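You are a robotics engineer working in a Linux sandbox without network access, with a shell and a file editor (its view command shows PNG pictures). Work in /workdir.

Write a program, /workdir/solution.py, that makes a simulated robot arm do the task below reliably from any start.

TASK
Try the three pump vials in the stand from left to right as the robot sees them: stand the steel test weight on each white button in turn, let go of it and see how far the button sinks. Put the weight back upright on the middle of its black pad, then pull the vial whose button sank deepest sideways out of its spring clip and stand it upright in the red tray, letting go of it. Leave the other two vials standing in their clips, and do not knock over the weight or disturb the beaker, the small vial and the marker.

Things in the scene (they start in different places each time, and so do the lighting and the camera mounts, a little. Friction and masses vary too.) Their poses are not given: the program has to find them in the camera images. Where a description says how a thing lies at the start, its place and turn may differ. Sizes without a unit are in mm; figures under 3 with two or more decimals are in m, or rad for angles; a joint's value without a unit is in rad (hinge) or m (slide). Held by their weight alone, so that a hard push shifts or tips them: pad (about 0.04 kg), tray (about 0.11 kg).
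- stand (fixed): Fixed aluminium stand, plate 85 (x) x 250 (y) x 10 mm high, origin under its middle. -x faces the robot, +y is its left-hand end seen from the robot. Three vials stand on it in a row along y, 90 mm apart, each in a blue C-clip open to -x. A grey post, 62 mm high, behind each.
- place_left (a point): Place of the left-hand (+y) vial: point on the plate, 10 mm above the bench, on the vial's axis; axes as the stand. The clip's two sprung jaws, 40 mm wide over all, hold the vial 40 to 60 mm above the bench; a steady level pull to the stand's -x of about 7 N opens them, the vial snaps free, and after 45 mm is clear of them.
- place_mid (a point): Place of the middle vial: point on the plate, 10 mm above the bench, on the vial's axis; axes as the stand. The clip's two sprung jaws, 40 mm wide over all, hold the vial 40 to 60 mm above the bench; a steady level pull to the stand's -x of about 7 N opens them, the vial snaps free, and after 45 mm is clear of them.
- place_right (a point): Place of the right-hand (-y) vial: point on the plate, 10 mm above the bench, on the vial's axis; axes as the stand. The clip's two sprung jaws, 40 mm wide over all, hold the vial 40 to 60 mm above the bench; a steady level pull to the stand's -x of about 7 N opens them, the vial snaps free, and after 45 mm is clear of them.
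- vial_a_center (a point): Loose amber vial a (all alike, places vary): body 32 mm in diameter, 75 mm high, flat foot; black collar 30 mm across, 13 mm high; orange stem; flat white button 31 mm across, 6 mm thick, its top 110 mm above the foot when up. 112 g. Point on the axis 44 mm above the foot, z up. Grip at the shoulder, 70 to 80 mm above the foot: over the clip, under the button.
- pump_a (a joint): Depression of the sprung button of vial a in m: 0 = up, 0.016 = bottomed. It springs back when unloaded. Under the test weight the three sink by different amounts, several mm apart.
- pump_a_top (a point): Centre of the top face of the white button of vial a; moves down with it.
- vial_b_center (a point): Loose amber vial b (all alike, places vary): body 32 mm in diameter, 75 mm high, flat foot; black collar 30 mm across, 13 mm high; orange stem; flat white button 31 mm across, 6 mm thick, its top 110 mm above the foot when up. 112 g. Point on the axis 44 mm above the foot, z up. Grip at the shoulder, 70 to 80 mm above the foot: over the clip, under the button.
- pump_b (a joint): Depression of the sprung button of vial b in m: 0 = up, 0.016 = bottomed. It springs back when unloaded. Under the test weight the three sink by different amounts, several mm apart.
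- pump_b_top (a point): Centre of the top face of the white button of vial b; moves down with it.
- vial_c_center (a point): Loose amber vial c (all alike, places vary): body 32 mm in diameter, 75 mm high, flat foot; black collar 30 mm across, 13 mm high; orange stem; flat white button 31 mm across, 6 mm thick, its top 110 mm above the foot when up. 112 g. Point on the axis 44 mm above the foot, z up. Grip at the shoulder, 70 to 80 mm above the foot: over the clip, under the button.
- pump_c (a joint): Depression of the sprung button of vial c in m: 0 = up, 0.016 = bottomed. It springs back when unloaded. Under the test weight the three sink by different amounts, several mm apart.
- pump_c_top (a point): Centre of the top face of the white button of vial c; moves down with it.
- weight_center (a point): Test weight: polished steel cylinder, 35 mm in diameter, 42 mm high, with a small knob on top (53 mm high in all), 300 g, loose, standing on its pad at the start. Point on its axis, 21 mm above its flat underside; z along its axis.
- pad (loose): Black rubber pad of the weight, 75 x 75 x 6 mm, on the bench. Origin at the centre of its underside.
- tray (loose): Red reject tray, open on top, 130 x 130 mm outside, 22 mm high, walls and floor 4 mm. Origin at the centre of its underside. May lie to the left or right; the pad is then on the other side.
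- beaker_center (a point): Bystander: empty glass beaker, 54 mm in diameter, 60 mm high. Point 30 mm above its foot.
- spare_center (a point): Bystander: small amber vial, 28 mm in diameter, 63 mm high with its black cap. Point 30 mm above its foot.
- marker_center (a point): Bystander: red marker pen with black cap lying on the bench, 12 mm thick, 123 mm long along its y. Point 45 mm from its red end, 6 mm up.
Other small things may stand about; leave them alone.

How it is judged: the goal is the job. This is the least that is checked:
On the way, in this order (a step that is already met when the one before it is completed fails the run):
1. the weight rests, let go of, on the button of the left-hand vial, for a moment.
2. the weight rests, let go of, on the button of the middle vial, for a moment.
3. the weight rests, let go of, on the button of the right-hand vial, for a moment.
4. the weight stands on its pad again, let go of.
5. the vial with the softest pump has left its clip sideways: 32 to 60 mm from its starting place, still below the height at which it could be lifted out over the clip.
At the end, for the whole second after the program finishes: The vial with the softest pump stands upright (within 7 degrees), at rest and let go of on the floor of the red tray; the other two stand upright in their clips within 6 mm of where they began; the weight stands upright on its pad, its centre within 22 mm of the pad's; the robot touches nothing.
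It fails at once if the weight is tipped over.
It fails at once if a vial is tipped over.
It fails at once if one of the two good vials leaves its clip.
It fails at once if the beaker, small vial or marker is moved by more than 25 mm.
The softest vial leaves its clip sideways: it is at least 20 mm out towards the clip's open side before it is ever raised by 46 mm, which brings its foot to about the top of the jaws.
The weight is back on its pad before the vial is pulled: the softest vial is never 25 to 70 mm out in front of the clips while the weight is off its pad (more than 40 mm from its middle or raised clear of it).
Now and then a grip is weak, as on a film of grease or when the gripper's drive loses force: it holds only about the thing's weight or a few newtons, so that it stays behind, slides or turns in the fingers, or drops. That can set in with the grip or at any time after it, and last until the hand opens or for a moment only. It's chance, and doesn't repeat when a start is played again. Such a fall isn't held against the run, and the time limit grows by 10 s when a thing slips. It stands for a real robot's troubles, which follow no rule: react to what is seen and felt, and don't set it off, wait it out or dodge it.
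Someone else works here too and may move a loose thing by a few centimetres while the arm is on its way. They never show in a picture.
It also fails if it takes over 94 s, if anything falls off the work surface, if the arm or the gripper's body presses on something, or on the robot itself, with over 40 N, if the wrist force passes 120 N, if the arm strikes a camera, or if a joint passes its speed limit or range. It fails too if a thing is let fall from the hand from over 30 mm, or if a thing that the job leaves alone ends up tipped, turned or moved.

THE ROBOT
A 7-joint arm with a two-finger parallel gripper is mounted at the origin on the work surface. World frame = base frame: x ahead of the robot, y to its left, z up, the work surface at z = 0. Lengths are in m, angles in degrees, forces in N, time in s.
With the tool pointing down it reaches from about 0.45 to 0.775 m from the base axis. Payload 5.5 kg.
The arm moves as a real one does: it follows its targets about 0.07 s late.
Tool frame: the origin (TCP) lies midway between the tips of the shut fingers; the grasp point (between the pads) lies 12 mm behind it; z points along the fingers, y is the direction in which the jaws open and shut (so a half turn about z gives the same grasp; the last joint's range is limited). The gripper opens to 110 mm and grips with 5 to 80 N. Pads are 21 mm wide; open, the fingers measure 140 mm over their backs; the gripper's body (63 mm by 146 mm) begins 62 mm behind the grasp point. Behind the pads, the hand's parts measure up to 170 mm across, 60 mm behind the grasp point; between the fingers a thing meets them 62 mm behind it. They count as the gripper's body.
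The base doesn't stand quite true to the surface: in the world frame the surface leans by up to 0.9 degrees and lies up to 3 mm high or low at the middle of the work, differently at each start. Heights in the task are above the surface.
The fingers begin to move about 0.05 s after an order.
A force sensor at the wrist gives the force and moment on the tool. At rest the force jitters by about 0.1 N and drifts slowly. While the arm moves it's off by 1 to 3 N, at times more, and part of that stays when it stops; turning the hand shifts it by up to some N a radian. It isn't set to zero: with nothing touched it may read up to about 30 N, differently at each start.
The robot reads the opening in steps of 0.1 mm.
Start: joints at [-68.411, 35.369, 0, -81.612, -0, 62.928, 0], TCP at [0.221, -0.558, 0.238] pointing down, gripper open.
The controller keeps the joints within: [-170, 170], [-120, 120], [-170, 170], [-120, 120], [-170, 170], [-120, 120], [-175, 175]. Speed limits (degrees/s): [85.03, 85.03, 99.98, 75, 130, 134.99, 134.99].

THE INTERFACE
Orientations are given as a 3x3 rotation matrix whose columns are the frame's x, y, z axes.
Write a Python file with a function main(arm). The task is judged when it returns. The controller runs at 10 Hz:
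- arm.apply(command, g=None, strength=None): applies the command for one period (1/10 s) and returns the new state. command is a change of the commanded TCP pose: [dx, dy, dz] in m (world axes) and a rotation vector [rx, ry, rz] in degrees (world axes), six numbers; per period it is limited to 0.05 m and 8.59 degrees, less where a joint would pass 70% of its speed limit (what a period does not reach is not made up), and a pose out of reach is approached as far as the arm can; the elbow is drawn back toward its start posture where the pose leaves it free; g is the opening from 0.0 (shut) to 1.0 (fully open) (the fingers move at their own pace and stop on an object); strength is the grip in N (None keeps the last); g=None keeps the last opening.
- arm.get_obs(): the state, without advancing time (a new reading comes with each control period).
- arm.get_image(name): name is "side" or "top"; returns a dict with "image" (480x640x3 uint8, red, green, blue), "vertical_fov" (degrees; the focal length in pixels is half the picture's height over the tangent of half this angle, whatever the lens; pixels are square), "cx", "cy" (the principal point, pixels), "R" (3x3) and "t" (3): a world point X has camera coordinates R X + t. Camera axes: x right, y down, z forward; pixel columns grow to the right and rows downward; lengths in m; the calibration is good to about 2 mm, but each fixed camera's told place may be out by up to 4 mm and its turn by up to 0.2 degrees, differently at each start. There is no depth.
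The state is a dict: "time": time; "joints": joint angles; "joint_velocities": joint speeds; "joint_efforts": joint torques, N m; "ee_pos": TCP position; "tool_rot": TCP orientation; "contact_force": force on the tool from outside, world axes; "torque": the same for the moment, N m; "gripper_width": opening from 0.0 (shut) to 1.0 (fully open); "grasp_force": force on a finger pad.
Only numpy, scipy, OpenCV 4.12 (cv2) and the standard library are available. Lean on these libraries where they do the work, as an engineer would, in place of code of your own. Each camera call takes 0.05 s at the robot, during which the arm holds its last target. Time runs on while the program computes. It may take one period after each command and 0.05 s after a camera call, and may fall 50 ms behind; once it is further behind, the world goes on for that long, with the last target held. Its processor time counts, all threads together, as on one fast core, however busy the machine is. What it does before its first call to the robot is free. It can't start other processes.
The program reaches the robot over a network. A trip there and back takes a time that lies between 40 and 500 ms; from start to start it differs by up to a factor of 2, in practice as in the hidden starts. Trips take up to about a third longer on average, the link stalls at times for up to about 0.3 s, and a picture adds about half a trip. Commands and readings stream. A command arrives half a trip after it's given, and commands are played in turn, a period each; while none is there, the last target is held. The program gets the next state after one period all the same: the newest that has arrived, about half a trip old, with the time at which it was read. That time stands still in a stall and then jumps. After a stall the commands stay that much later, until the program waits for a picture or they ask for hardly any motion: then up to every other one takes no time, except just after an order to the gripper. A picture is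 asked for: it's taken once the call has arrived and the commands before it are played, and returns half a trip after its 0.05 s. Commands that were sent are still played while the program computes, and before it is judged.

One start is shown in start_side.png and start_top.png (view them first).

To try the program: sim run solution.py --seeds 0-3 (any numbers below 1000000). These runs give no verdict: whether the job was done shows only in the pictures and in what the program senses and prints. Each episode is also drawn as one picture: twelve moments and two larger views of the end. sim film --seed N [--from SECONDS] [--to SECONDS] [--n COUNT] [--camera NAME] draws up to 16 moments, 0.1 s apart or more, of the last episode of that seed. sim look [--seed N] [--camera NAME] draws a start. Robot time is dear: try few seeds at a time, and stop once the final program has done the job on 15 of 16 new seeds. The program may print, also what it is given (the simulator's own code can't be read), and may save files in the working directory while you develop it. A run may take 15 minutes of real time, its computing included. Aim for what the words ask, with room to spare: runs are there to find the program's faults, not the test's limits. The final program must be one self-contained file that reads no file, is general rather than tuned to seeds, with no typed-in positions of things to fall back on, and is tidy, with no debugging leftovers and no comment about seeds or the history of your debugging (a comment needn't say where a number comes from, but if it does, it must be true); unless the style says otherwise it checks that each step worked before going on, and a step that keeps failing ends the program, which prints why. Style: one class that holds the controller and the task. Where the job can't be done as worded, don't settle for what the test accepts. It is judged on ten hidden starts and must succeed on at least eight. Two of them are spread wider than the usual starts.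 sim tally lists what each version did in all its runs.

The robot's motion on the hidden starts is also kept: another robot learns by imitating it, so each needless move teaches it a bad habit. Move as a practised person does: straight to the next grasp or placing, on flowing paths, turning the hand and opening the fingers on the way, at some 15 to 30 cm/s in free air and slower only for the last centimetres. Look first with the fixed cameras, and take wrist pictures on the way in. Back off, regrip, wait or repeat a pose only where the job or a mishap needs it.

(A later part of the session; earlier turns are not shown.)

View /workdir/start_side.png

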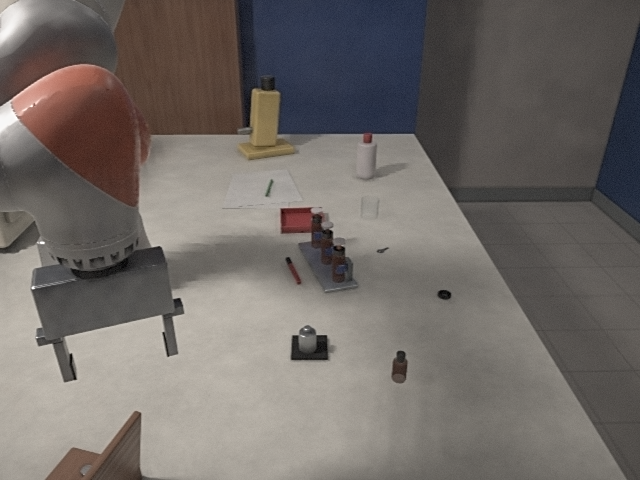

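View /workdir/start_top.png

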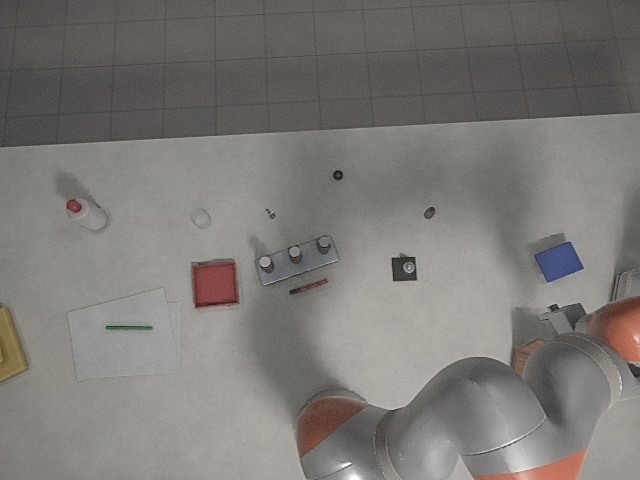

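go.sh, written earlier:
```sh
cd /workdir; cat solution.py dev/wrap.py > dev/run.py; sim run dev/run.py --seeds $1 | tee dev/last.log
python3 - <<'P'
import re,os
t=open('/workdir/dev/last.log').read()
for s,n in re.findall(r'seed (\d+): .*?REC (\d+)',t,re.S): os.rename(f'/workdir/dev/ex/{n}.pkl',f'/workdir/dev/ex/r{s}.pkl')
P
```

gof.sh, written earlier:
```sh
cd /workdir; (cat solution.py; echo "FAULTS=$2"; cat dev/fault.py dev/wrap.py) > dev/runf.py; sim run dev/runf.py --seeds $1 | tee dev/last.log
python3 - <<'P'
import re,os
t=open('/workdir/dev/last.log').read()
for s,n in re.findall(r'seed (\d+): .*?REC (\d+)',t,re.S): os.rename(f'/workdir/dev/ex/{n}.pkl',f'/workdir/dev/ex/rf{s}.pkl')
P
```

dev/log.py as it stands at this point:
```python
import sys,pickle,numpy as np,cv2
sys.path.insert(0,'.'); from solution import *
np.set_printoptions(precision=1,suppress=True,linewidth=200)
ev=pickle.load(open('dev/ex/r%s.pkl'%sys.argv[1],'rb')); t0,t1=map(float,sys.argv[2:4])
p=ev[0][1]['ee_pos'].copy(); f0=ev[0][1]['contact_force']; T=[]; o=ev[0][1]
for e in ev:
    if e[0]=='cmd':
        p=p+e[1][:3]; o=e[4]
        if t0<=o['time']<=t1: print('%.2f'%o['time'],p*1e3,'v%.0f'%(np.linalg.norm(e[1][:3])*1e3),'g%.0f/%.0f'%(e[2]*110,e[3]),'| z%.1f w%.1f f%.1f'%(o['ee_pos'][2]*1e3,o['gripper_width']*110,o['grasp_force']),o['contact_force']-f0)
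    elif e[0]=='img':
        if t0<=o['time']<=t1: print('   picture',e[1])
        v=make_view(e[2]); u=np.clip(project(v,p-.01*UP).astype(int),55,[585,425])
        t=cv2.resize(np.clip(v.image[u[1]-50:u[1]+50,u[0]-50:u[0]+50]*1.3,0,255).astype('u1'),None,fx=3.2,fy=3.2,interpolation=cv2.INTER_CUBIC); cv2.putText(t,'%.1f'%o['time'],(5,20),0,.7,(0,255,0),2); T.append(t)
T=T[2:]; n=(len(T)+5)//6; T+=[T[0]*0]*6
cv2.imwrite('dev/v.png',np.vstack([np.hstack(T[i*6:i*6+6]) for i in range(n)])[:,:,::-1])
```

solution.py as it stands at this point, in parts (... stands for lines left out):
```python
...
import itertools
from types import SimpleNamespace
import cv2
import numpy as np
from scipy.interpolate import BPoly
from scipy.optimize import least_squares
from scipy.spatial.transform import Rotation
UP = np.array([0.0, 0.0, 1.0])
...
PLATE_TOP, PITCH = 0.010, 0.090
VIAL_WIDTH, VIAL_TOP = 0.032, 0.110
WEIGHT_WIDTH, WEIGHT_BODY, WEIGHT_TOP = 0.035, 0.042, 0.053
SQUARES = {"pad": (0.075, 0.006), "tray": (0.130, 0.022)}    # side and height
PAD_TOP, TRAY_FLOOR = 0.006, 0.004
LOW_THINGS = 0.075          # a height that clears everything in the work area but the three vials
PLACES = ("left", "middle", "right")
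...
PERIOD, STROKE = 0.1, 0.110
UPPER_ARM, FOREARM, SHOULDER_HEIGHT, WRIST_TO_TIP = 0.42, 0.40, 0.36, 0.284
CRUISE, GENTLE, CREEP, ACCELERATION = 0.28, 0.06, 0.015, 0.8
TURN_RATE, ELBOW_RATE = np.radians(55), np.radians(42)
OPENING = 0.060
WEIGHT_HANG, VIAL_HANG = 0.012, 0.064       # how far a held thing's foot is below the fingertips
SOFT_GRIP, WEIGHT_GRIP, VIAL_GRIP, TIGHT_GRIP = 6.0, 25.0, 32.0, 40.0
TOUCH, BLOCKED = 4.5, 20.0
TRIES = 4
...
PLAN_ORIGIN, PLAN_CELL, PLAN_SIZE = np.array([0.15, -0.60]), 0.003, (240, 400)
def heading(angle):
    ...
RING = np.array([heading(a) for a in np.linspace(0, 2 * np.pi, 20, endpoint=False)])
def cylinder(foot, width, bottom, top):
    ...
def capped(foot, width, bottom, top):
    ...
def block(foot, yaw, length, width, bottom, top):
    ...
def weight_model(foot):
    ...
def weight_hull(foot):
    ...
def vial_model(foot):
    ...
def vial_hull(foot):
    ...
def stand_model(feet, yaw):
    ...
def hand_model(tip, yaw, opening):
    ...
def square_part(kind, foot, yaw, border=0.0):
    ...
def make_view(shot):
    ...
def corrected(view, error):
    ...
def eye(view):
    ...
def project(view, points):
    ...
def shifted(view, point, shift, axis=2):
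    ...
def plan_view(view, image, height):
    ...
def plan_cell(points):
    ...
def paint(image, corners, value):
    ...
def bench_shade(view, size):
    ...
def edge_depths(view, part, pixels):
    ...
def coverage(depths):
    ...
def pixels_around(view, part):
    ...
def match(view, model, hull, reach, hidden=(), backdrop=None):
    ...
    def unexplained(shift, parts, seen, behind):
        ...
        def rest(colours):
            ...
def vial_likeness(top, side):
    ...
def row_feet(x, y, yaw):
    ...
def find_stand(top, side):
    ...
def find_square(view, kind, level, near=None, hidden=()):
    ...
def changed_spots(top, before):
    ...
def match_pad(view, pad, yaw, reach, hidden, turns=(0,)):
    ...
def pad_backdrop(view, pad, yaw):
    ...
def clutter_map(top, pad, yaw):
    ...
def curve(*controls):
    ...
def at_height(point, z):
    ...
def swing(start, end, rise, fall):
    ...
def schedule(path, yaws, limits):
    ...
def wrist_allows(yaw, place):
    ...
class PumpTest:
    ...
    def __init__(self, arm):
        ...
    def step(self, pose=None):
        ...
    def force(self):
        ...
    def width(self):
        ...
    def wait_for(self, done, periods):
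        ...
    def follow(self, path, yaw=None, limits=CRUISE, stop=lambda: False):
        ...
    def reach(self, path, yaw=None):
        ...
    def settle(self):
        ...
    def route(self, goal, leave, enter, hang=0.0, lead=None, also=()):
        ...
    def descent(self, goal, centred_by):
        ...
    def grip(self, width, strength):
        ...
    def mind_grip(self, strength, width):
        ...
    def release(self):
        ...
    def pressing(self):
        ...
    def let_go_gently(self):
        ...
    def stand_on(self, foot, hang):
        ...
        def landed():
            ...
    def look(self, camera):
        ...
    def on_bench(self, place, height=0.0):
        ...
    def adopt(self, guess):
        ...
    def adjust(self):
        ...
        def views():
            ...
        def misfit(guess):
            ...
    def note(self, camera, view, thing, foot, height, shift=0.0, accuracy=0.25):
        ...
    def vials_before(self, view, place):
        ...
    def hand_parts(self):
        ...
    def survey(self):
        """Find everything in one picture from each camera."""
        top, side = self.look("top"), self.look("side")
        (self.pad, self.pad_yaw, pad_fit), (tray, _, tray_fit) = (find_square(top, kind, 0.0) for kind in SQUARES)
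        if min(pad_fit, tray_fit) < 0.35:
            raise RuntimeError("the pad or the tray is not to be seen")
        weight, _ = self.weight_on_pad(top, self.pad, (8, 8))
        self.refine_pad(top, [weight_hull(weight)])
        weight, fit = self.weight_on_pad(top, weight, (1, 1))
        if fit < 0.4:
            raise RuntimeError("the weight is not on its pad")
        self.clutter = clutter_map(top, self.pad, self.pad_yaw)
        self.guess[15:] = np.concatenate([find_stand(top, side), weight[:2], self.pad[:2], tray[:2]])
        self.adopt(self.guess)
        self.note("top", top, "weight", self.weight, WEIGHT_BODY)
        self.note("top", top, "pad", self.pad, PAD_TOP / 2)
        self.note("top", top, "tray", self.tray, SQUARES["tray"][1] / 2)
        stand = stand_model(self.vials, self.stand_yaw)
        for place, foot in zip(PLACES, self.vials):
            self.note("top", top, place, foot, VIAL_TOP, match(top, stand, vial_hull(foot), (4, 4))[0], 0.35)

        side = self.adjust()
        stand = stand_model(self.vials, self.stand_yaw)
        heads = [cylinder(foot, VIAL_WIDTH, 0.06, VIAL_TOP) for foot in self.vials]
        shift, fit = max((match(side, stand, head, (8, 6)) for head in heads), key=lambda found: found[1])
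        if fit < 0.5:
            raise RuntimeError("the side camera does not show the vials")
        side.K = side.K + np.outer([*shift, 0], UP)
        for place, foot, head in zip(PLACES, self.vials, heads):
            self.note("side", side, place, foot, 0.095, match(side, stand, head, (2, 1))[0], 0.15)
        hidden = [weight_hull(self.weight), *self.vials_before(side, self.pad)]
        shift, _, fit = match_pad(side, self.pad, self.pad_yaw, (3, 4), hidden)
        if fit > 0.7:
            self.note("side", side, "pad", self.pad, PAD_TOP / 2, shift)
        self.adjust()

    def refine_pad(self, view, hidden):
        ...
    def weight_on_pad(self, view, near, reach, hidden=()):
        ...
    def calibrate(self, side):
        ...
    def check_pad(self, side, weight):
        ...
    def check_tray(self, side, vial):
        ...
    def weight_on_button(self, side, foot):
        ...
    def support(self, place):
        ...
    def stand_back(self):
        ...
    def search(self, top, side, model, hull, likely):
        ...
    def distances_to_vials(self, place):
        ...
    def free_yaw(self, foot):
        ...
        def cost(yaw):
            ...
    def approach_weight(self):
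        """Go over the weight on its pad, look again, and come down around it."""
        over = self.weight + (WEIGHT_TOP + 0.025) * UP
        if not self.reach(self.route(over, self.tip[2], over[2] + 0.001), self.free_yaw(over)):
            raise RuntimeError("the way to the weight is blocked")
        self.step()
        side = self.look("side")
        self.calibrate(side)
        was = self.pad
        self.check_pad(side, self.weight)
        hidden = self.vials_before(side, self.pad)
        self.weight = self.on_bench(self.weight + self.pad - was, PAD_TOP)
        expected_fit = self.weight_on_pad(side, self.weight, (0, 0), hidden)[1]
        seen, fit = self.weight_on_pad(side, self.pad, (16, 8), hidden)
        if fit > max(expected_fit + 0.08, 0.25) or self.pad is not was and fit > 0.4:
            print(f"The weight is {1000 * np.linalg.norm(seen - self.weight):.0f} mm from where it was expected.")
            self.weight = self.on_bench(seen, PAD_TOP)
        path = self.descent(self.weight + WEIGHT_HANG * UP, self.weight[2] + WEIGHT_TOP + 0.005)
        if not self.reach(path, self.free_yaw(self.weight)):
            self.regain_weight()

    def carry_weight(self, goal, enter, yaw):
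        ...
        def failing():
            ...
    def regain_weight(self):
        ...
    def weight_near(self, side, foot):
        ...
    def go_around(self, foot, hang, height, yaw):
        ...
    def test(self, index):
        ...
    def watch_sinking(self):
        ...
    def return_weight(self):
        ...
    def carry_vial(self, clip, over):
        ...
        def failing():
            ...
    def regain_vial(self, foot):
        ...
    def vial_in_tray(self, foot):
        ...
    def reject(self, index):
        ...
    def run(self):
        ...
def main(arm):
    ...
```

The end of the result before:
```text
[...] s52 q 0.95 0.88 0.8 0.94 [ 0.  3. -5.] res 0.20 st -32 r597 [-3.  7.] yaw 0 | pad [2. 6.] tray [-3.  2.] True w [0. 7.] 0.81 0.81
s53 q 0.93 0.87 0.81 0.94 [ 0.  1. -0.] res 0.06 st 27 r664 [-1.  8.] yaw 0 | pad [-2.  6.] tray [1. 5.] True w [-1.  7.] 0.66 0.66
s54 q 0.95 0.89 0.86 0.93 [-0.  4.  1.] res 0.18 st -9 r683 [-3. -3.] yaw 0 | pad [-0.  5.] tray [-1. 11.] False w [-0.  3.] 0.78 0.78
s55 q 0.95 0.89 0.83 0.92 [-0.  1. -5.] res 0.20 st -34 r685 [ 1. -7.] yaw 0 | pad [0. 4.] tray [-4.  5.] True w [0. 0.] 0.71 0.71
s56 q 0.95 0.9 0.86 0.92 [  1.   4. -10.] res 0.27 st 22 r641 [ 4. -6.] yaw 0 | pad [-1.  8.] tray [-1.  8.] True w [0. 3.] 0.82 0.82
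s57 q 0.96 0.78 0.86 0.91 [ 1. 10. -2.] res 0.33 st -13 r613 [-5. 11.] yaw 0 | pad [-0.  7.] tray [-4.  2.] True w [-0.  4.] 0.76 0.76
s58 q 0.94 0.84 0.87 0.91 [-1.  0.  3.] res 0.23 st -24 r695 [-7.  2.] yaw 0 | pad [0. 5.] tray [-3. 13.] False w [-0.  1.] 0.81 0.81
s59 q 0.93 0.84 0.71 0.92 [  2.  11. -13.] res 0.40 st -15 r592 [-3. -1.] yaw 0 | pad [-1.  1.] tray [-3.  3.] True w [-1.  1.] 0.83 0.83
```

```bash
cd /workdir; python3 - <<'E'
s=open('solution.py').read()
s=s.replace('''        hidden = [weight_hull(self.weight), *self.vials_before(side, self.pad)]
        shift, _, fit = match_pad(side, self.pad, self.pad_yaw, (3, 4), hidden)
        if fit > 0.7:
            self.note("side", side, "pad", self.pad, PAD_TOP / 2, shift)
        self.adjust()
''','''        hidden = self.vials_before(side, self.pad)
        shift, _, fit = match_pad(side, self.pad, self.pad_yaw, (3, 4), hidden + [weight_hull(self.weight)])
        reach = (2, 2)
        if fit > 0.7:
            side.K, reach = side.K + np.outer([*shift, 0], UP), (0, 0)
            self.note("side", side, "pad", self.pad, PAD_TOP / 2, accuracy=0.5)
        shift, fit = match(side, weight_model(self.weight), weight_hull(self.weight), reach, hidden,
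                           pad_backdrop(side, self.pad, self.pad_yaw))
        if fit > 0.5:
            self.note("side", side, "weight", self.weight, WEIGHT_BODY / 2, shift, 0.4)
        self.adjust()
''')
open('solution.py','w').write(s)
E
sed -i 's/q\[18\],/q[18],q[19],/' dev/t5.py; OMP_NUM_THREADS=1 python3 dev/t5.py | cut -c1-60,120-200 | awk 'NR%2==1'; bash dev/go.sh 24,44,48,13,35,41
```

```text
s00 q 0.94 0.75 0.84 0.88 0.59 [ 0.  0. 11.] res 0.25 st -29-0. -0.] 0.59 0.59
s02 q 0.95 0.84 0.82 0.92 0.64 [0. 1. 2.] res 0.72 st 13 r61.] 0.74 0.74
s04 q 0.95 0.88 0.86 0.94 0.69 [ 0. -1. -1.] res 0.90 st -150. 1.] 0.72 0.72
s06 q 0.95 0.81 0.87 0.93 0.74 [ 0. -2. -0.] res 0.64 st -4 [0. 5.] 0.83 0.83
s08 q 0.96 0.89 0.83 0.95 0.89 [-1. -4. -1.] res 0.33 st 31 [-0.  2.] 0.90 0.90
s10 q 0.96 0.85 0.89 0.93 0.88 [ 0. -9.  5.] res 0.21 st -21 [-0.  1.] 0.87 0.87
s12 q 0.92 0.9 0.84 0.94 0.57 [ 0. 12. -4.] res 0.77 st 18 r.] 0.64 0.64
s14 q 0.94 0.91 0.65 0.94 0.83 [-1.  4. -7.] res 0.72 st 3 r-0.  1.] 0.89 0.89
s16 q 0.95 0.86 0.84 0.93 0.72 [ 1.  1. -7.] res 0.86 st -40 [-1.  2.] 0.78 0.78
s18 q 0.96 0.8 0.86 0.94 0.79 [1. 7. 1.] res 0.38 st -14 r62. -0.] 0.79 0.79
s20 q 0.95 0.87 0.9 0.95 0.87 [  1.  13. -11.] res 0.70 st - [ 0. -1.] 0.91 0.91
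s22 q 0.95 0.9 0.82 0.95 0.82 [-0.  0. -4.] res 0.21 st 19 r 2.] 0.83 0.83
s24 q 0.93 0.9 0.84 0.91 0.77 [-1.  4.  6.] res 0.22 st 11 r0. -18.] 0.73 0.73
s26 q 0.94 0.85 0.87 0.94 0.83 [-1.  7. -3.] res 0.42 st -5 0. -0.] 0.84 0.84
s28 q 0.94 0.87 0.81 0.94 0.67 [0. 7. 2.] res 0.70 st -31 r6  3.] 0.76 0.76
s30 q 0.93 0.9 0.81 0.94 0.7 [-0. 11. -5.] res 0.81 st 19 r62.] 0.76 0.77
s32 q 0.94 0.88 0.81 0.88 0.85 [0. 6. 2.] res 0.48 st 7 r615 -0.] 0.85 0.85
s34 q 0.94 0.86 0.73 0.93 0.71 [-1. -3. -1.] res 0.58 st -7 w [-0.  4.] 0.76 0.76
s36 q 0.93 0.72 0.79 0.92 0.75 [ 1.  2. -0.] res 0.55 st -1  [-1.  1.] 0.80 0.80
s38 q 0.92 0.89 0.68 0.92 0.7 [ 0. -5. -5.] res 0.76 st -18   1.] 0.75 0.75
s40 q 0.96 0.87 0.85 0.95 0.84 [ 0. -0. -4.] res 0.29 st 5 r.  3.] 0.86 0.86
s42 q 0.93 0.84 0.7 0.92 0.62 [ 1. -0.  1.] res 0.65 st 11 r0. 5.] 0.78 0.78
s44 q 0.93 0.85 0.78 0.87 0.38 [ -1.  13. -11.] res 0.54 st  w [-0.  3.] 0.39 0.39
s46 q 0.94 0.68 0.85 0.93 0.84 [  0.   5. -10.] res 0.47 st  w [-0. -0.] 0.85 0.85
s48 q 0.93 0.92 0.57 0.0 0.72 [ 0.  3. -8.] res 0.26 st 20 r. -0.] 0.82 0.82
s50 q 0.95 0.9 0.82 0.91 0.87 [-2. -4.  4.] res 0.73 st 16 r 4.] 0.87 0.87
s52 q 0.95 0.88 0.8 0.94 0.77 [-0. -2. -1.] res 0.61 st -32 . 5.] 0.83 0.83
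s54 q 0.95 0.89 0.86 0.93 0.77 [-0.  1.  1.] res 0.50 st -9 [-0.  1.] 0.80 0.80
s56 q 0.95 0.9 0.86 0.92 0.8 [ 0.  3. -8.] res 0.50 st 22 r6. 2.] 0.84 0.84
s58 q 0.94 0.84 0.87 0.91 0.79 [-1. -0.  2.] res 0.59 st -24[-0. -0.] 0.81 0.81
seed 24: ran (30.35 s, 0.83 s of it while the program computed)
  peaks (forces smoothed over 0.04 s; joint_speed as a share of its limit): {'wrist_N': 13.09, 'joint_speed': 0.45}; upsets: ['tray was moved 35 mm at 1.9 s']
  printed:
    The buttons sank 2.5, 9.7, 5.9 mm from left to right: the middle pump is the softest.
    The tray has been moved by 33 mm.
    Done: the weight is on its pad and the softest vial stands in the tray.
    REC 03606790
seed 44: ran (28.49 s, 0.9 s of it while the program computed)
  peaks (forces smoothed over 0.04 s; joint_speed as a share of its limit): {'wrist_N': 13.26, 'joint_speed': 0.55}
  printed:
    The buttons sank 7.1, 11.2, 3.3 mm from left to right: the middle pump is the softest.
    Done: the weight is on its pad and the softest vial stands in the tray.
    REC 04825135
seed 48: ran (28.94 s, 0.64 s of it while the program computed)
  peaks (forces smoothed over 0.04 s; joint_speed as a share of its limit): {'wrist_N': 12.19, 'joint_speed': 0.38}; upsets: ['tray was moved 16 mm at 2.0 s']
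  printed:
    The buttons sank 3.7, 10.6, 6.3 mm from left to right: the middle pump is the softest.
    The tray has been moved by 19 mm.
    Done: the weight is on its pad and the softest vial stands in the tray.
    REC 00559545
seed 13: ran (31.39 s, 0.62 s of it while the program computed)
  peaks (forces smoothed over 0.04 s; joint_speed as a share of its limit): {'wrist_N': 11.88, 'joint_speed': 0.43}; upsets: ['tray was moved 32 mm at 2.3 s']
  printed:
    The buttons sank 4.6, 11.4, 6.8 mm from left to right: the middle pump is the softest.
    The tray has been moved by 32 mm.
    Done: the weight is on its pad and the softest vial stands in the tray.
    REC 03004071
seed 35: ran (29.17 s, 0.82 s of it while the program computed)
  peaks (forces smoothed over 0.04 s; joint_speed as a share of its limit): {'wrist_N': 12.73, 'joint_speed': 0.44}; upsets: ['tray was moved 22 mm at 2.2 s']
  printed:
    The buttons sank 3.5, 10.1, 6.3 mm from left to right: the middle pump is the softest.
    The tray has been moved by 16 mm.
    Done: the weight is on its pad and the softest vial stands in the tray.
    REC 02357164
seed 41: ran (30.93 s, 0.59 s of it while the program computed)
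  peaks (forces smoothed over 0.04 s; joint_speed as a share of its limit): {'wrist_N': 12.85, 'joint_speed': 0.37}; upsets: ['tray was moved 15 mm at 2.3 s']
  printed:
    The buttons sank 12.2, 7.7, 4.6 mm from left to right: the left pump is the softest.
    Done: the weight is on its pad and the softest vial stands in the tray.
    REC 02354811
seed 13 drawn, picture: /workdir/pics/film_80_13.png
seed 24 drawn, picture: /workdir/pics/film_80_24.png
seed 35 drawn, picture: /workdir/pics/film_80_35.png
seed 41 drawn, picture: /workdir/pics/film_80_41.png
seed 44 drawn, picture: /workdir/pics/film_80_44.png
seed 48 drawn, picture: /workdir/pics/film_80_48.png
6 run
```

```bash
cd /workdir; cat > dev/t9.py <<'E'
import sys,pickle; sys.path.insert(0,'.')
from solution import *
rows=[]
for sd in sys.argv[1:]:
    ev=pickle.load(open('dev/ex/r%s.pkl'%sd,'rb')); p=ev[0][1]['ee_pos'].copy(); T=[]
    for e in ev:
        if e[0]=='cmd': p=p+e[1][:3]
        elif e[0]=='img':
            v=make_view(e[2]); c=project(v,p-.015*UP); sc=np.linalg.norm(p-eye(v))/1.25*8
            T.append(cv2.warpAffine(np.clip(v.image*1.25,0,255).astype('u1'),np.array([[sc,0,150-c[0]*sc],[0,sc,220-c[1]*sc]]),(300,420),flags=cv2.INTER_CUBIC))
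    r=np.hstack([T[3],T[5],T[7]]); r[::40,::4]=(0,255,0); cv2.putText(r,sd,(5,25),0,.9,(255,0,0),2); rows.append(r)
cv2.imwrite('dev/v.png',np.vstack([np.hstack(rows[i:i+2]) for i in range(0,len(rows),2)])[:,:,::-1])
E
python3 dev/t9.py 24 44 48 13 35 41
```

View /workdir/dev/v.png

```bash
cd /workdir; sed -i 's/if fit > max(expected_fit + 0.08, 0.25) or self.pad is not was and fit > 0.4:/if fit > max(expected_fit + 0.08, 0.25):/' solution.py; bash dev/gof.sh 14 "{1:('drop',.075),3:('stay',(0,.02,.036))}"; bash dev/gof.sh 15 "{2:('stay',(0,.012,.036)),5:('drop',.02)}"; bash dev/gof.sh 16 "{4:('drop',.2)}"
```

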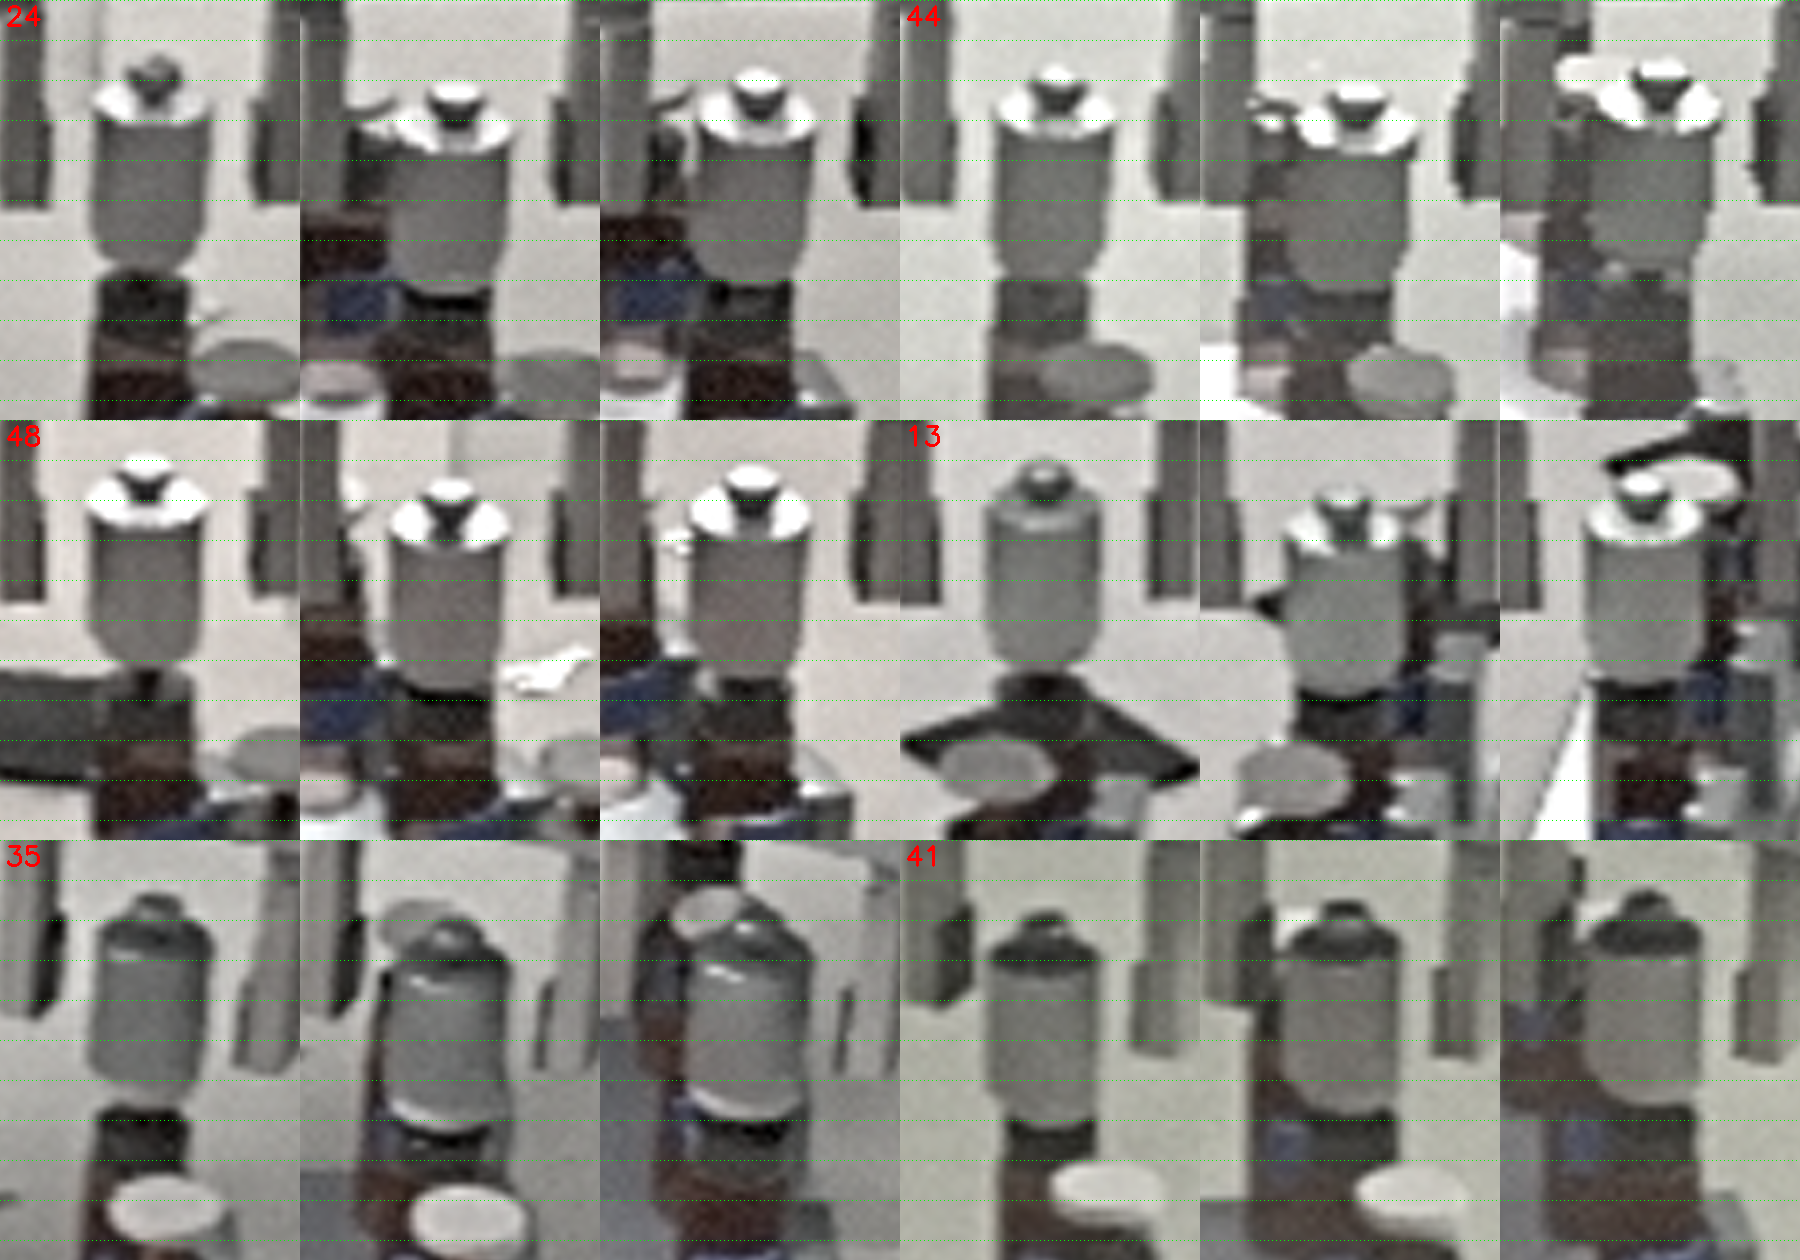

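```text
seed 14: ran (15.15 s, 1.29 s of it while the program computed)
  peaks (forces smoothed over 0.04 s; joint_speed as a share of its limit): {'wrist_N': 5.33, 'joint_speed': 0.34}
  printed:
    The weight is not held as it should be; taking hold again.
    Stopped: the weight has fallen and is not to be seen standing anywhere.
    REC 00446716
seed 14 drawn, picture: /workdir/pics/film_81_14.png
1 run
seed 15: ran (29.77 s, 0.88 s of it while the program computed)
  peaks (forces smoothed over 0.04 s; joint_speed as a share of its limit): {'wrist_N': 13.0, 'joint_speed': 0.47}
  printed:
    The buttons sank 9.5, 2.5, 5.8 mm from left to right: the left pump is the softest.
    Done: the weight is on its pad and the softest vial stands in the tray.
    REC 02168084
seed 15 drawn, picture: /workdir/pics/film_82_15.png
1 run
seed 16: ran (30.66 s, 0.71 s of it while the program computed)
  peaks (forces smoothed over 0.04 s; joint_speed as a share of its limit): {'wrist_N': 13.01, 'joint_speed': 0.39}; upsets: ['tray was moved 20 mm at 1.8 s']
  printed:
    The buttons sank 1.9, 5.6, 9.8 mm from left to right: the right pump is the softest.
    The weight is not held as it should be; taking hold again.
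    The tray has been moved by 19 mm.
    Done: the weight is on its pad and the softest vial stands in the tray.
    REC 00904198
seed 16 drawn, picture: /workdir/pics/film_83_16.png
1 run
```

View /workdir/pics/film_81_14.png

View /workdir/pics/film_83_16.png

```bash
cd /workdir; python3 dev/log.py f15 10 13 | cut -c1-80;  python3 dev/log.py f15 21.5 25 | cut -c1-80; python3 dev/log.py f16 17.5 21 | cut -c1-80; sim tally
```

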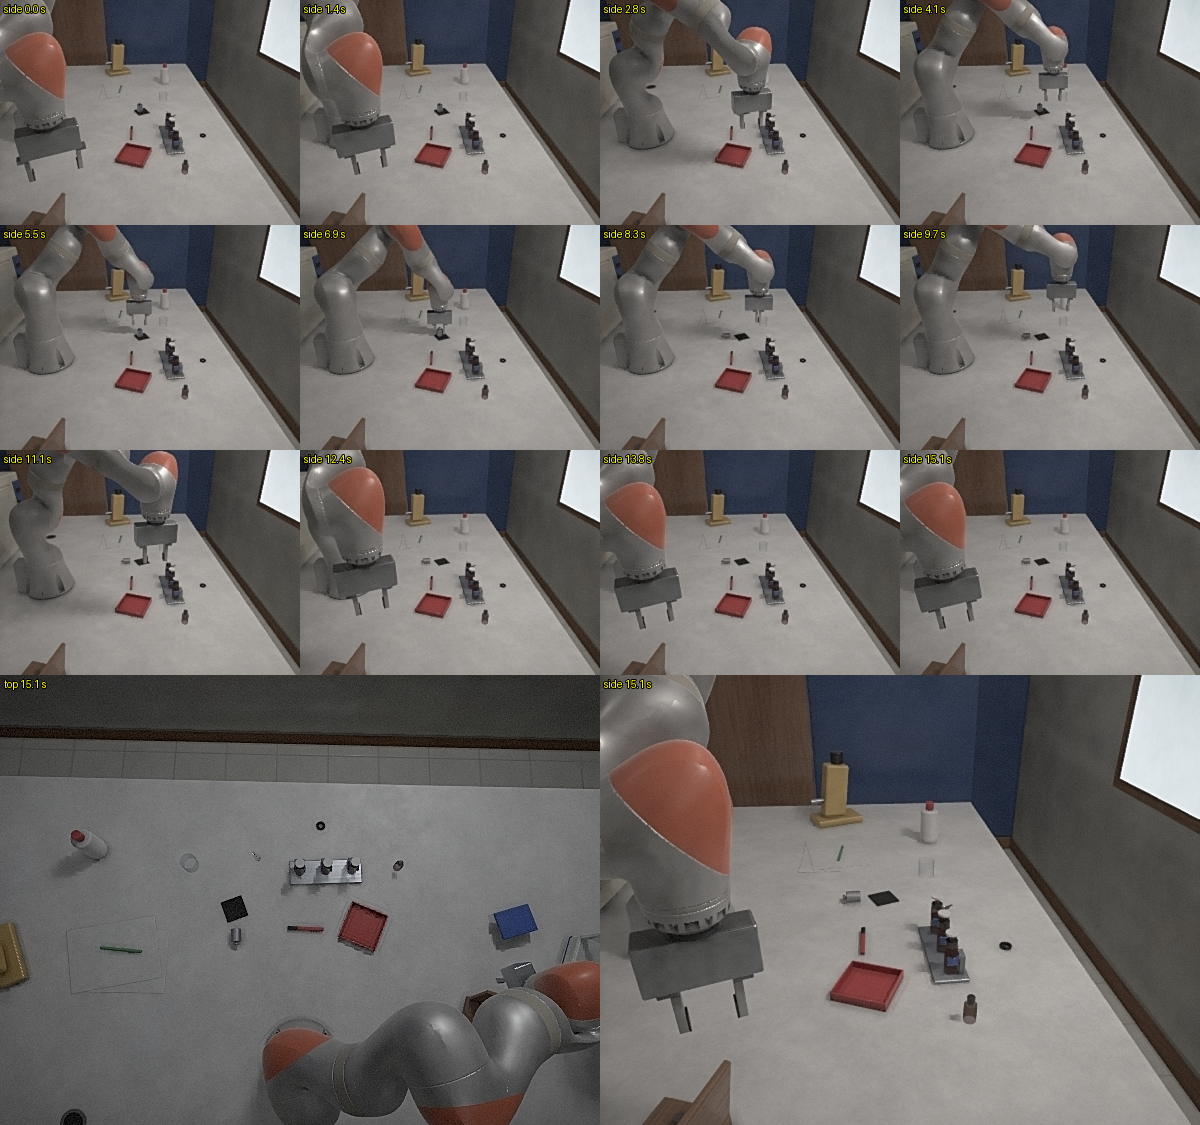

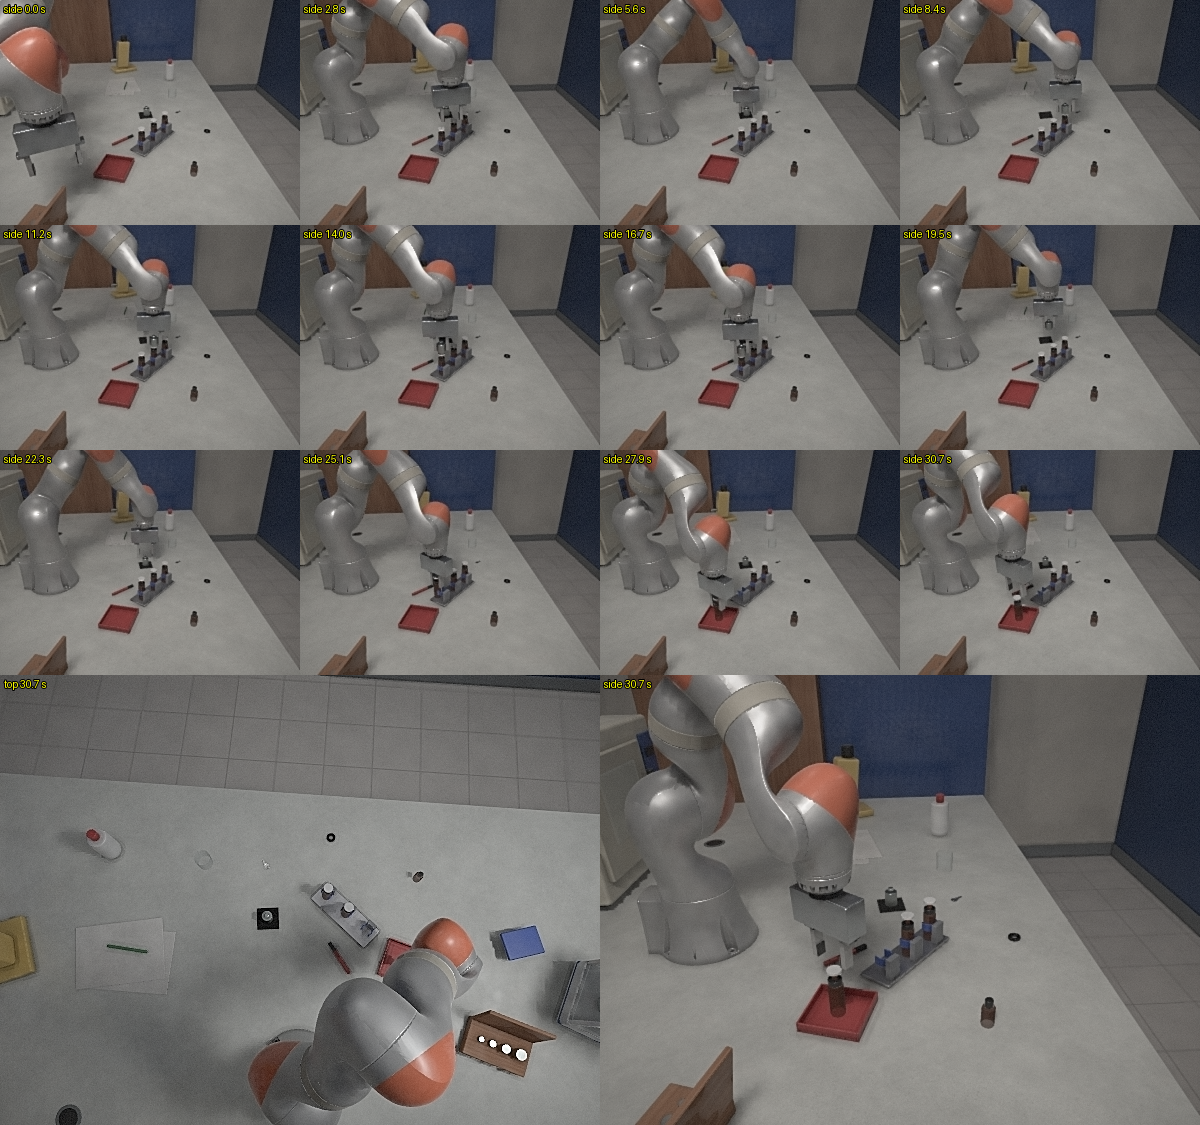

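```text
10.08 [655.8 148.9 128.6] v0 g60/25 | z128.6 w60.0 f0.0 [ 0.1 -0.   0.6]
   picture side
10.42 [655.8 148.9 124.9] v4 g60/25 | z128.6 w60.0 f0.0 [ 0.1 -0.   0.5]
10.52 [655.8 148.9 121.2] v4 g60/25 | z127.8 w60.0 f0.0 [-0.1 -0.6  2.1]
10.62 [655.8 148.9 121.2] v0 g0/25 | z124.2 w60.0 f0.0 [-0.1 -0.2 -0.2]
10.72 [655.8 148.9 121.2] v0 g0/25 | z121.3 w55.3 f0.0 [ 0.2 -0.1 -0.6]
10.81 [655.8 148.9 121.2] v0 g0/25 | z121.1 w34.4 f25.0 [-0.3 -0.   0.3]
10.91 [655.8 148.9 124.9] v4 g36/25 | z121.1 w34.4 f25.0 [-0.3  0.   0.3]
10.94 [655.8 148.9 136.3] v11 g0/25 | z121.1 w34.4 f25.0 [-0.3 -0.   0.3]
11.10 [655.8 148.9 152.6] v16 g0/25 | z124.4 w35.8 f0.0 [ 0.  -0.   1.3]
11.22 [656.1 145.  164.2] v12 g0/25 | z126.4 w34.5 f15.6 [-0.   0.9 -6.3]
11.32 [656.7 129.3 173.4] v18 g0/25 | z137.1 w34.4 f25.0 [ 0.3 -0.6 -4.1]
11.42 [657.1 104.2 178.1] v25 g0/25 | z152.4 w34.4 f25.0 [ 1.2  1.2 -1. ]
11.52 [656.4  79.3 176.6] v25 g0/25 | z164.3 w34.4 f25.0 [ 0.5  4.  -1.2]
11.62 [655.5  63.2 169.5] v18 g0/25 | z173.0 w34.4 f25.0 [ 0.7  3.6 -1.2]
11.71 [655.2  58.9 158.7] v12 g0/25 | z177.3 w34.4 f25.0 [-0.2 -0.6  0.2]
11.81 [655.2  58.9 145.1] v14 g0/25 | z176.1 w34.4 f25.0 [ 0.7 -4.5 -0.3]
11.91 [655.2  58.9 137.7] v7 g0/25 | z169.5 w34.4 f25.0 [-1.4 -5.2 -1. ]
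12.00 [655.2  58.9 131.8] v6 g0/25 | z159.9 w34.4 f25.0 [-1.5 -2.8 -0.7]
12.11 [655.2  58.9 128.3] v4 g0/25 | z146.2 w34.4 f25.0 [-0.7 -0.1 -4.6]
12.21 [655.2  58.9 128.3] v0 g0/25 | z137.9 w34.4 f25.0 [ 0.2 -1.  -2.4]
12.32 [655.2  58.9 128.3] v0 g0/25 | z131.8 w34.4 f25.0 [-0.9 -0.1  0.7]
12.42 [655.2  58.9 128.3] v0 g0/25 | z128.6 w34.4 f25.0 [-0.2 -0.1  2.2]
12.52 [655.2  58.9 128.3] v0 g60/25 | z128.3 w34.4 f25.0 [-0.6  0.1  3.1]
12.61 [655.2  58.9 128.3] v0 g60/25 | z128.4 w34.9 f0.1 [-0.   0.1  0.8]
12.72 [655.2  58.9 128.3] v0 g60/25 | z128.3 w55.9 f0.0 [ 0.3 -0.2  0.4]
12.82 [655.2  58.9 128.3] v0 g60/25 | z128.3 w59.5 f0.0 [ 0.3 -0.1  0.4]
12.91 [655.2  58.9 128.3] v0 g60/25 | z128.3 w59.9 f0.0 [ 0.3 -0.2  0.4]
   picture side
21.50 [547.1 233.8 119.6] v28 g60/6 | z98.8 w60.0 f0.0 [-2.   2.  -0.6]
21.60 [569.2 219.8 128.1] v28 g60/6 | z111.1 w60.0 f0.0 [ 0.5  0.7 -0.2]
21.69 [591.1 204.4 134.9] v28 g60/6 | z120.5 w60.0 f0.0 [ 0.7 -1.   1.3]
21.80 [612.5 187.8 140. ] v28 g60/6 | z129.0 w60.0 f0.0 [-1.6  1.3 -1. ]
21.88 [632.8 170.5 142.4] v27 g60/6 | z133.9 w60.0 f0.0 [-0.4 -0.5 -0.4]
21.98 [647.7 156.8 140.7] v20 g60/6 | z139.5 w60.0 f0.0 [1.  0.1 2.1]
22.10 [655.2 149.5 134.3] v12 g60/6 | z142.0 w60.0 f0.0 [ 1.8 -1.5  1.4]
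22.20 [655.8 148.9 122.4] v12 g60/6 | z139.7 w60.0 f0.0 [ 1.9 -3.1  1.1]
22.30 [655.8 148.9 103.8] v19 g60/6 | z132.6 w60.0 f0.0 [ 2.5 -1.   2.9]
22.40 [655.8 148.9  89.4] v14 g60/6 | z119.8 w60.0 f0.0 [ 1.1 -1.   3. ]
22.50 [655.8 148.9  82.1] v7 g60/6 | z102.4 w60.0 f0.0 [ 2.2 -0.8 -0.4]
22.59 [655.8 148.9  76.2] v6 g60/6 | z89.8 w60.0 f0.0 [ 1.6 -1.7 -1.9]
22.70 [655.8 148.9  72.6] v4 g60/6 | z81.4 w60.0 f0.0 [ 0.2 -0.3 -0.6]
22.78 [655.8 148.9  72.6] v0 g0/32 | z76.7 w60.0 f0.0 [ 0.   0.9 -0.3]
22.89 [655.8 148.9  72.6] v0 g0/32 | z72.9 w58.4 f0.0 [ 0.4  0.3 -0.7]
22.99 [655.8 148.9  72.6] v0 g0/32 | z72.6 w31.1 f32.1 [ 0.3 -0.1 -1. ]
23.08 [652.3 148.9  72.8] v4 g0/32 | z72.6 w31.1 f32.0 [ 0.5 -0.  -0.6]
23.19 [646.4 148.9  73. ] v6 g0/32 | z72.6 w31.1 f32.0 [ 4.7  0.4 -1.2]
23.28 [640.5 149.   73.3] v6 g0/32 | z72.9 w31.1 f32.0 [ 7.3 -0.4 -1.6]
23.39 [634.7 149.   73.5] v6 g50/32 | z73.1 w31.1 f32.0 [ 2.8  1.3 -1.6]
23.49 [628.2 149.1  73.8] v7 g50/32 | z73.2 w32.7 f0.1 [ 1.2  0.5 -0.6]
23.59 [615.5 149.2  74.3] v13 g50/32 | z73.5 w47.5 f0.0 [ 0.7 -0.6  0.8]
23.69 [603.1 149.2  75.7] v12 g0/32 | z73.8 w49.7 f0.0 [ 1.3 -1.2  0.5]
23.80 [595.2 149.3  86.8] v14 g0/32 | z74.5 w47.0 f0.1 [-0.4 -0.5  0.8]
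23.89 [591.5 149.3 107.1] v21 g0/32 | z77.0 w31.4 f31.3 [-2.   0.9 -4.5]
23.99 [590.8 149.3 123.5] v16 g0/32 | z88.3 w31.4 f31.3 [-1.6  2.6 -3. ]
24.10 [591.2 144.1 134.1] v12 g0/32 | z108.7 w31.4 f31.3 [-0.2 -0.8 -0.4]
24.19 [592.1 127.4 143.1] v19 g0/32 | z123.3 w31.4 f31.3 [ 0.6 -0.1  1. ]
24.30 [592.6 102.3 150.3] v26 g0/32 | z135.1 w31.4 f31.3 [-0.6  3.3 -0.7]
24.39 [592.   75.4 155.2] v27 g0/32 | z143.2 w31.4 f31.3 [0.2 2.9 0.5]
24.50 [590.   48.4 158.6] v27 g0/32 | z150.7 w31.4 f31.3 [ 1.4  1.8 -1.7]
24.60 [586.9  21.3 160.8] v27 g0/32 | z155.5 w31.4 f31.3 [ 1.7 -0.7 -0.7]
24.69 [582.4  -5.7 162.1] v27 g0/32 | z158.6 w31.4 f31.3 [ 2.   0.8 -0.4]
24.80 [576.7 -32.4 162.5] v27 g0/32 | z160.9 w31.4 f31.3 [ 1.9 -0.1 -3.2]
24.90 [569.6 -58.8 161.8] v27 g0/32 | z162.1 w31.4 f31.3 [ 1.5 -0.3 -1. ]
24.99 [561.3 -84.8 160. ] v27 g0/32 | z162.3 w31.4 f31.3 [ 2.2  0.3 -0.5]
17.70 [ 455.  -191.7  125.1] v0 g60/40 | z125.1 w60.0 f0.0 [-0.3 -0.1  0.1]
17.81 [ 455.  -191.7  125.1] v0 g0/25 | z125.1 w60.0 f0.0 [-0.5 -0.2  0.4]
17.91 [ 455.  -191.7  125.1] v0 g0/25 | z125.1 w55.3 f0.0 [-0.3 -0.1  0.2]
18.01 [ 455.  -191.7  125.1] v0 g0/25 | z125.1 w34.4 f25.0 [-0.5 -0.3 -0.1]
18.11 [ 455.  -191.7  128.8] v4 g0/25 | z125.1 w34.4 f25.0 [-0.7  0.   0.2]
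18.20 [ 455.  -191.7  140. ] v11 g0/25 | z125.8 w34.4 f25.0 [ 0.2 -0.1 -1.3]
18.30 [ 455.  -191.7  155.9] v16 g0/25 | z130.6 w34.4 f25.0 [ 0.4  0.4 -4. ]
18.41 [ 456.2 -188.7  165.9] v10 g0/25 | z143.3 w34.4 f25.0 [ 1.  -0.4 -2.5]
18.51 [ 461.6 -175.5  171.7] v15 g0/25 | z157.5 w34.4 f25.0 [-1.5 -1.4 -1.4]
18.61 [ 469.4 -153.9  173.5] v23 g0/25 | z166.8 w34.4 f25.0 [ 0.8 -3.9 -0.5]
18.70 [ 477.4 -128.   172.4] v27 g0/25 | z171.6 w34.4 f25.0 [-0.7 -3.1 -1.3]
18.80 [ 483.8 -101.9  169.4] v27 g0/25 | z173.2 w34.4 f25.0 [-1.  -2.6 -1.7]
18.87 [488.8 -75.6 165.3] v27 g0/25 | z172.5 w34.4 f25.0 [-1.  -1.1 -1.4]
18.99 [492.4 -49.2 160.3] v27 g0/25 | z169.1 w34.4 f25.0 [ 0.2 -0.7 -4.6]
19.11 [494.5 -22.8 154.5] v27 g0/25 | z164.2 w34.4 f25.0 [-1.9 -0.3 -2.7]
19.21 [495.2   3.5 148.1] v27 g0/25 | z159.0 w34.4 f25.0 [-0.3 -2.2 -3.1]
19.31 [494.5  29.6 140.9] v27 g0/25 | z153.1 w34.4 f25.0 [-0.2  0.4 -2.6]
19.41 [492.5  55.4 132.8] v27 g0/25 | z146.5 w34.4 f25.0 [ 1.4  1.7 -4.1]
19.51 [489.2  80.7 123.8] v27 g0/25 | z139.1 w34.4 f25.0 [ 0.1 -0.  -2.7]
19.61 [484.8 105.  113.3] v27 g0/25 | z130.8 w34.4 f25.0 [-0.7 -0.  -3.4]
19.70 [480.6 123.1 103.3] v21 g0/25 | z122.4 w34.4 f25.0 [ 0.6 -0.4 -3.9]
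19.80 [477.9 133.7  95.1] v14 g0/25 | z112.1 w34.4 f25.0 [ 0.3  3.3 -4.4]
19.89 [476.6 138.2  89.9] v7 g0/25 | z103.1 w34.4 f25.0 [-1.6  2.1 -3.9]
20.01 [475.9 140.6  84.7] v6 g0/25 | z94.1 w34.4 f25.0 [ 0.1  2.2 -4. ]
20.10 [475.8 140.9  81.2] v4 g0/25 | z89.2 w34.4 f25.0 [-0.7  0.4 -2.6]
   picture side
20.43 [475.8 140.9  77.6] v4 g0/25 | z81.1 w34.4 f25.0 [-0.3  0.  -2.9]
20.54 [475.8 140.9  67.5] v10 g0/25 | z80.0 w34.4 f25.0 [-0.1  0.1 -1.9]
20.64 [475.8 140.9  56.1] v11 g0/25 | z74.4 w34.4 f25.0 [-0.5  0.5 -2. ]
20.74 [475.8 140.9  44.8] v11 g0/25 | z64.2 w34.4 f25.0 [-0.1  0.1 -2.7]
20.84 [475.8 140.9  33.4] v11 g0/25 | z52.8 w34.4 f25.0 [-0.  -0.  -3.1]
20.93 [475.8 140.9  24.1] v9 g0/25 | z42.4 w34.4 f25.0 [-0.5 -0.5 -3.8]
version 1, dev/cap.py: 2 runs, on seeds 0-1; peak wrist force 0 N, highest fall 0 mm, largest shift of a thing to be left alone 0 mm
version 2, dev/cap.py: 58 runs, on seeds 2-59; peak wrist force 0 N, highest fall 0 mm, largest shift of a thing to be left alone 0 mm
version 3, dev/e1.py: 1 runs, on seeds 7; peak wrist force 21 N, highest fall 0 mm, largest shift of a thing to be left alone 0 mm
version 4, dev/run.py: 4 runs, on seeds 0-3; peak wrist force 32 N, highest fall 2 mm, largest shift of a thing to be left alone 0 mm
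version 5, dev/run.py: 6 runs, on seeds 4-9; peak wrist force 13 N, highest fall 2 mm, largest shift of a thing to be left alone 0 mm
version 6, dev/runf.py: 1 runs, on seeds 10; peak wrist force 11 N, highest fall 2 mm, largest shift of a thing to be left alone 0 mm
version 7, dev/runf.py: 1 runs, on seeds 11; peak wrist force 13 N, highest fall 1 mm, largest shift of a thing to be left alone 0 mm
version 8, dev/runf.py: 1 runs, on seeds 12; peak wrist force 65 N, highest fall 17 mm, largest shift of a thing to be left alone 0 mm
version 9, dev/run.py: 6 runs, on seeds 13,24,35,41,44,48; peak wrist force 13 N, highest fall 2 mm, largest shift of a thing to be left alone 0 mm
version 10, dev/runf.py: 1 runs, on seeds 14; peak wrist force 5 N, highest fall 47 mm, largest shift of a thing to be left alone 0 mm
version 11, dev/runf.py: 1 runs, on seeds 15; peak wrist force 13 N, highest fall 1 mm, largest shift of a thing to be left alone 0 mm
version 12, dev/runf.py: 1 runs, on seeds 16; peak wrist force 13 N, highest fall 1 mm, largest shift of a thing to be left alone 0 mm
The program as it stands hasn't run.
```

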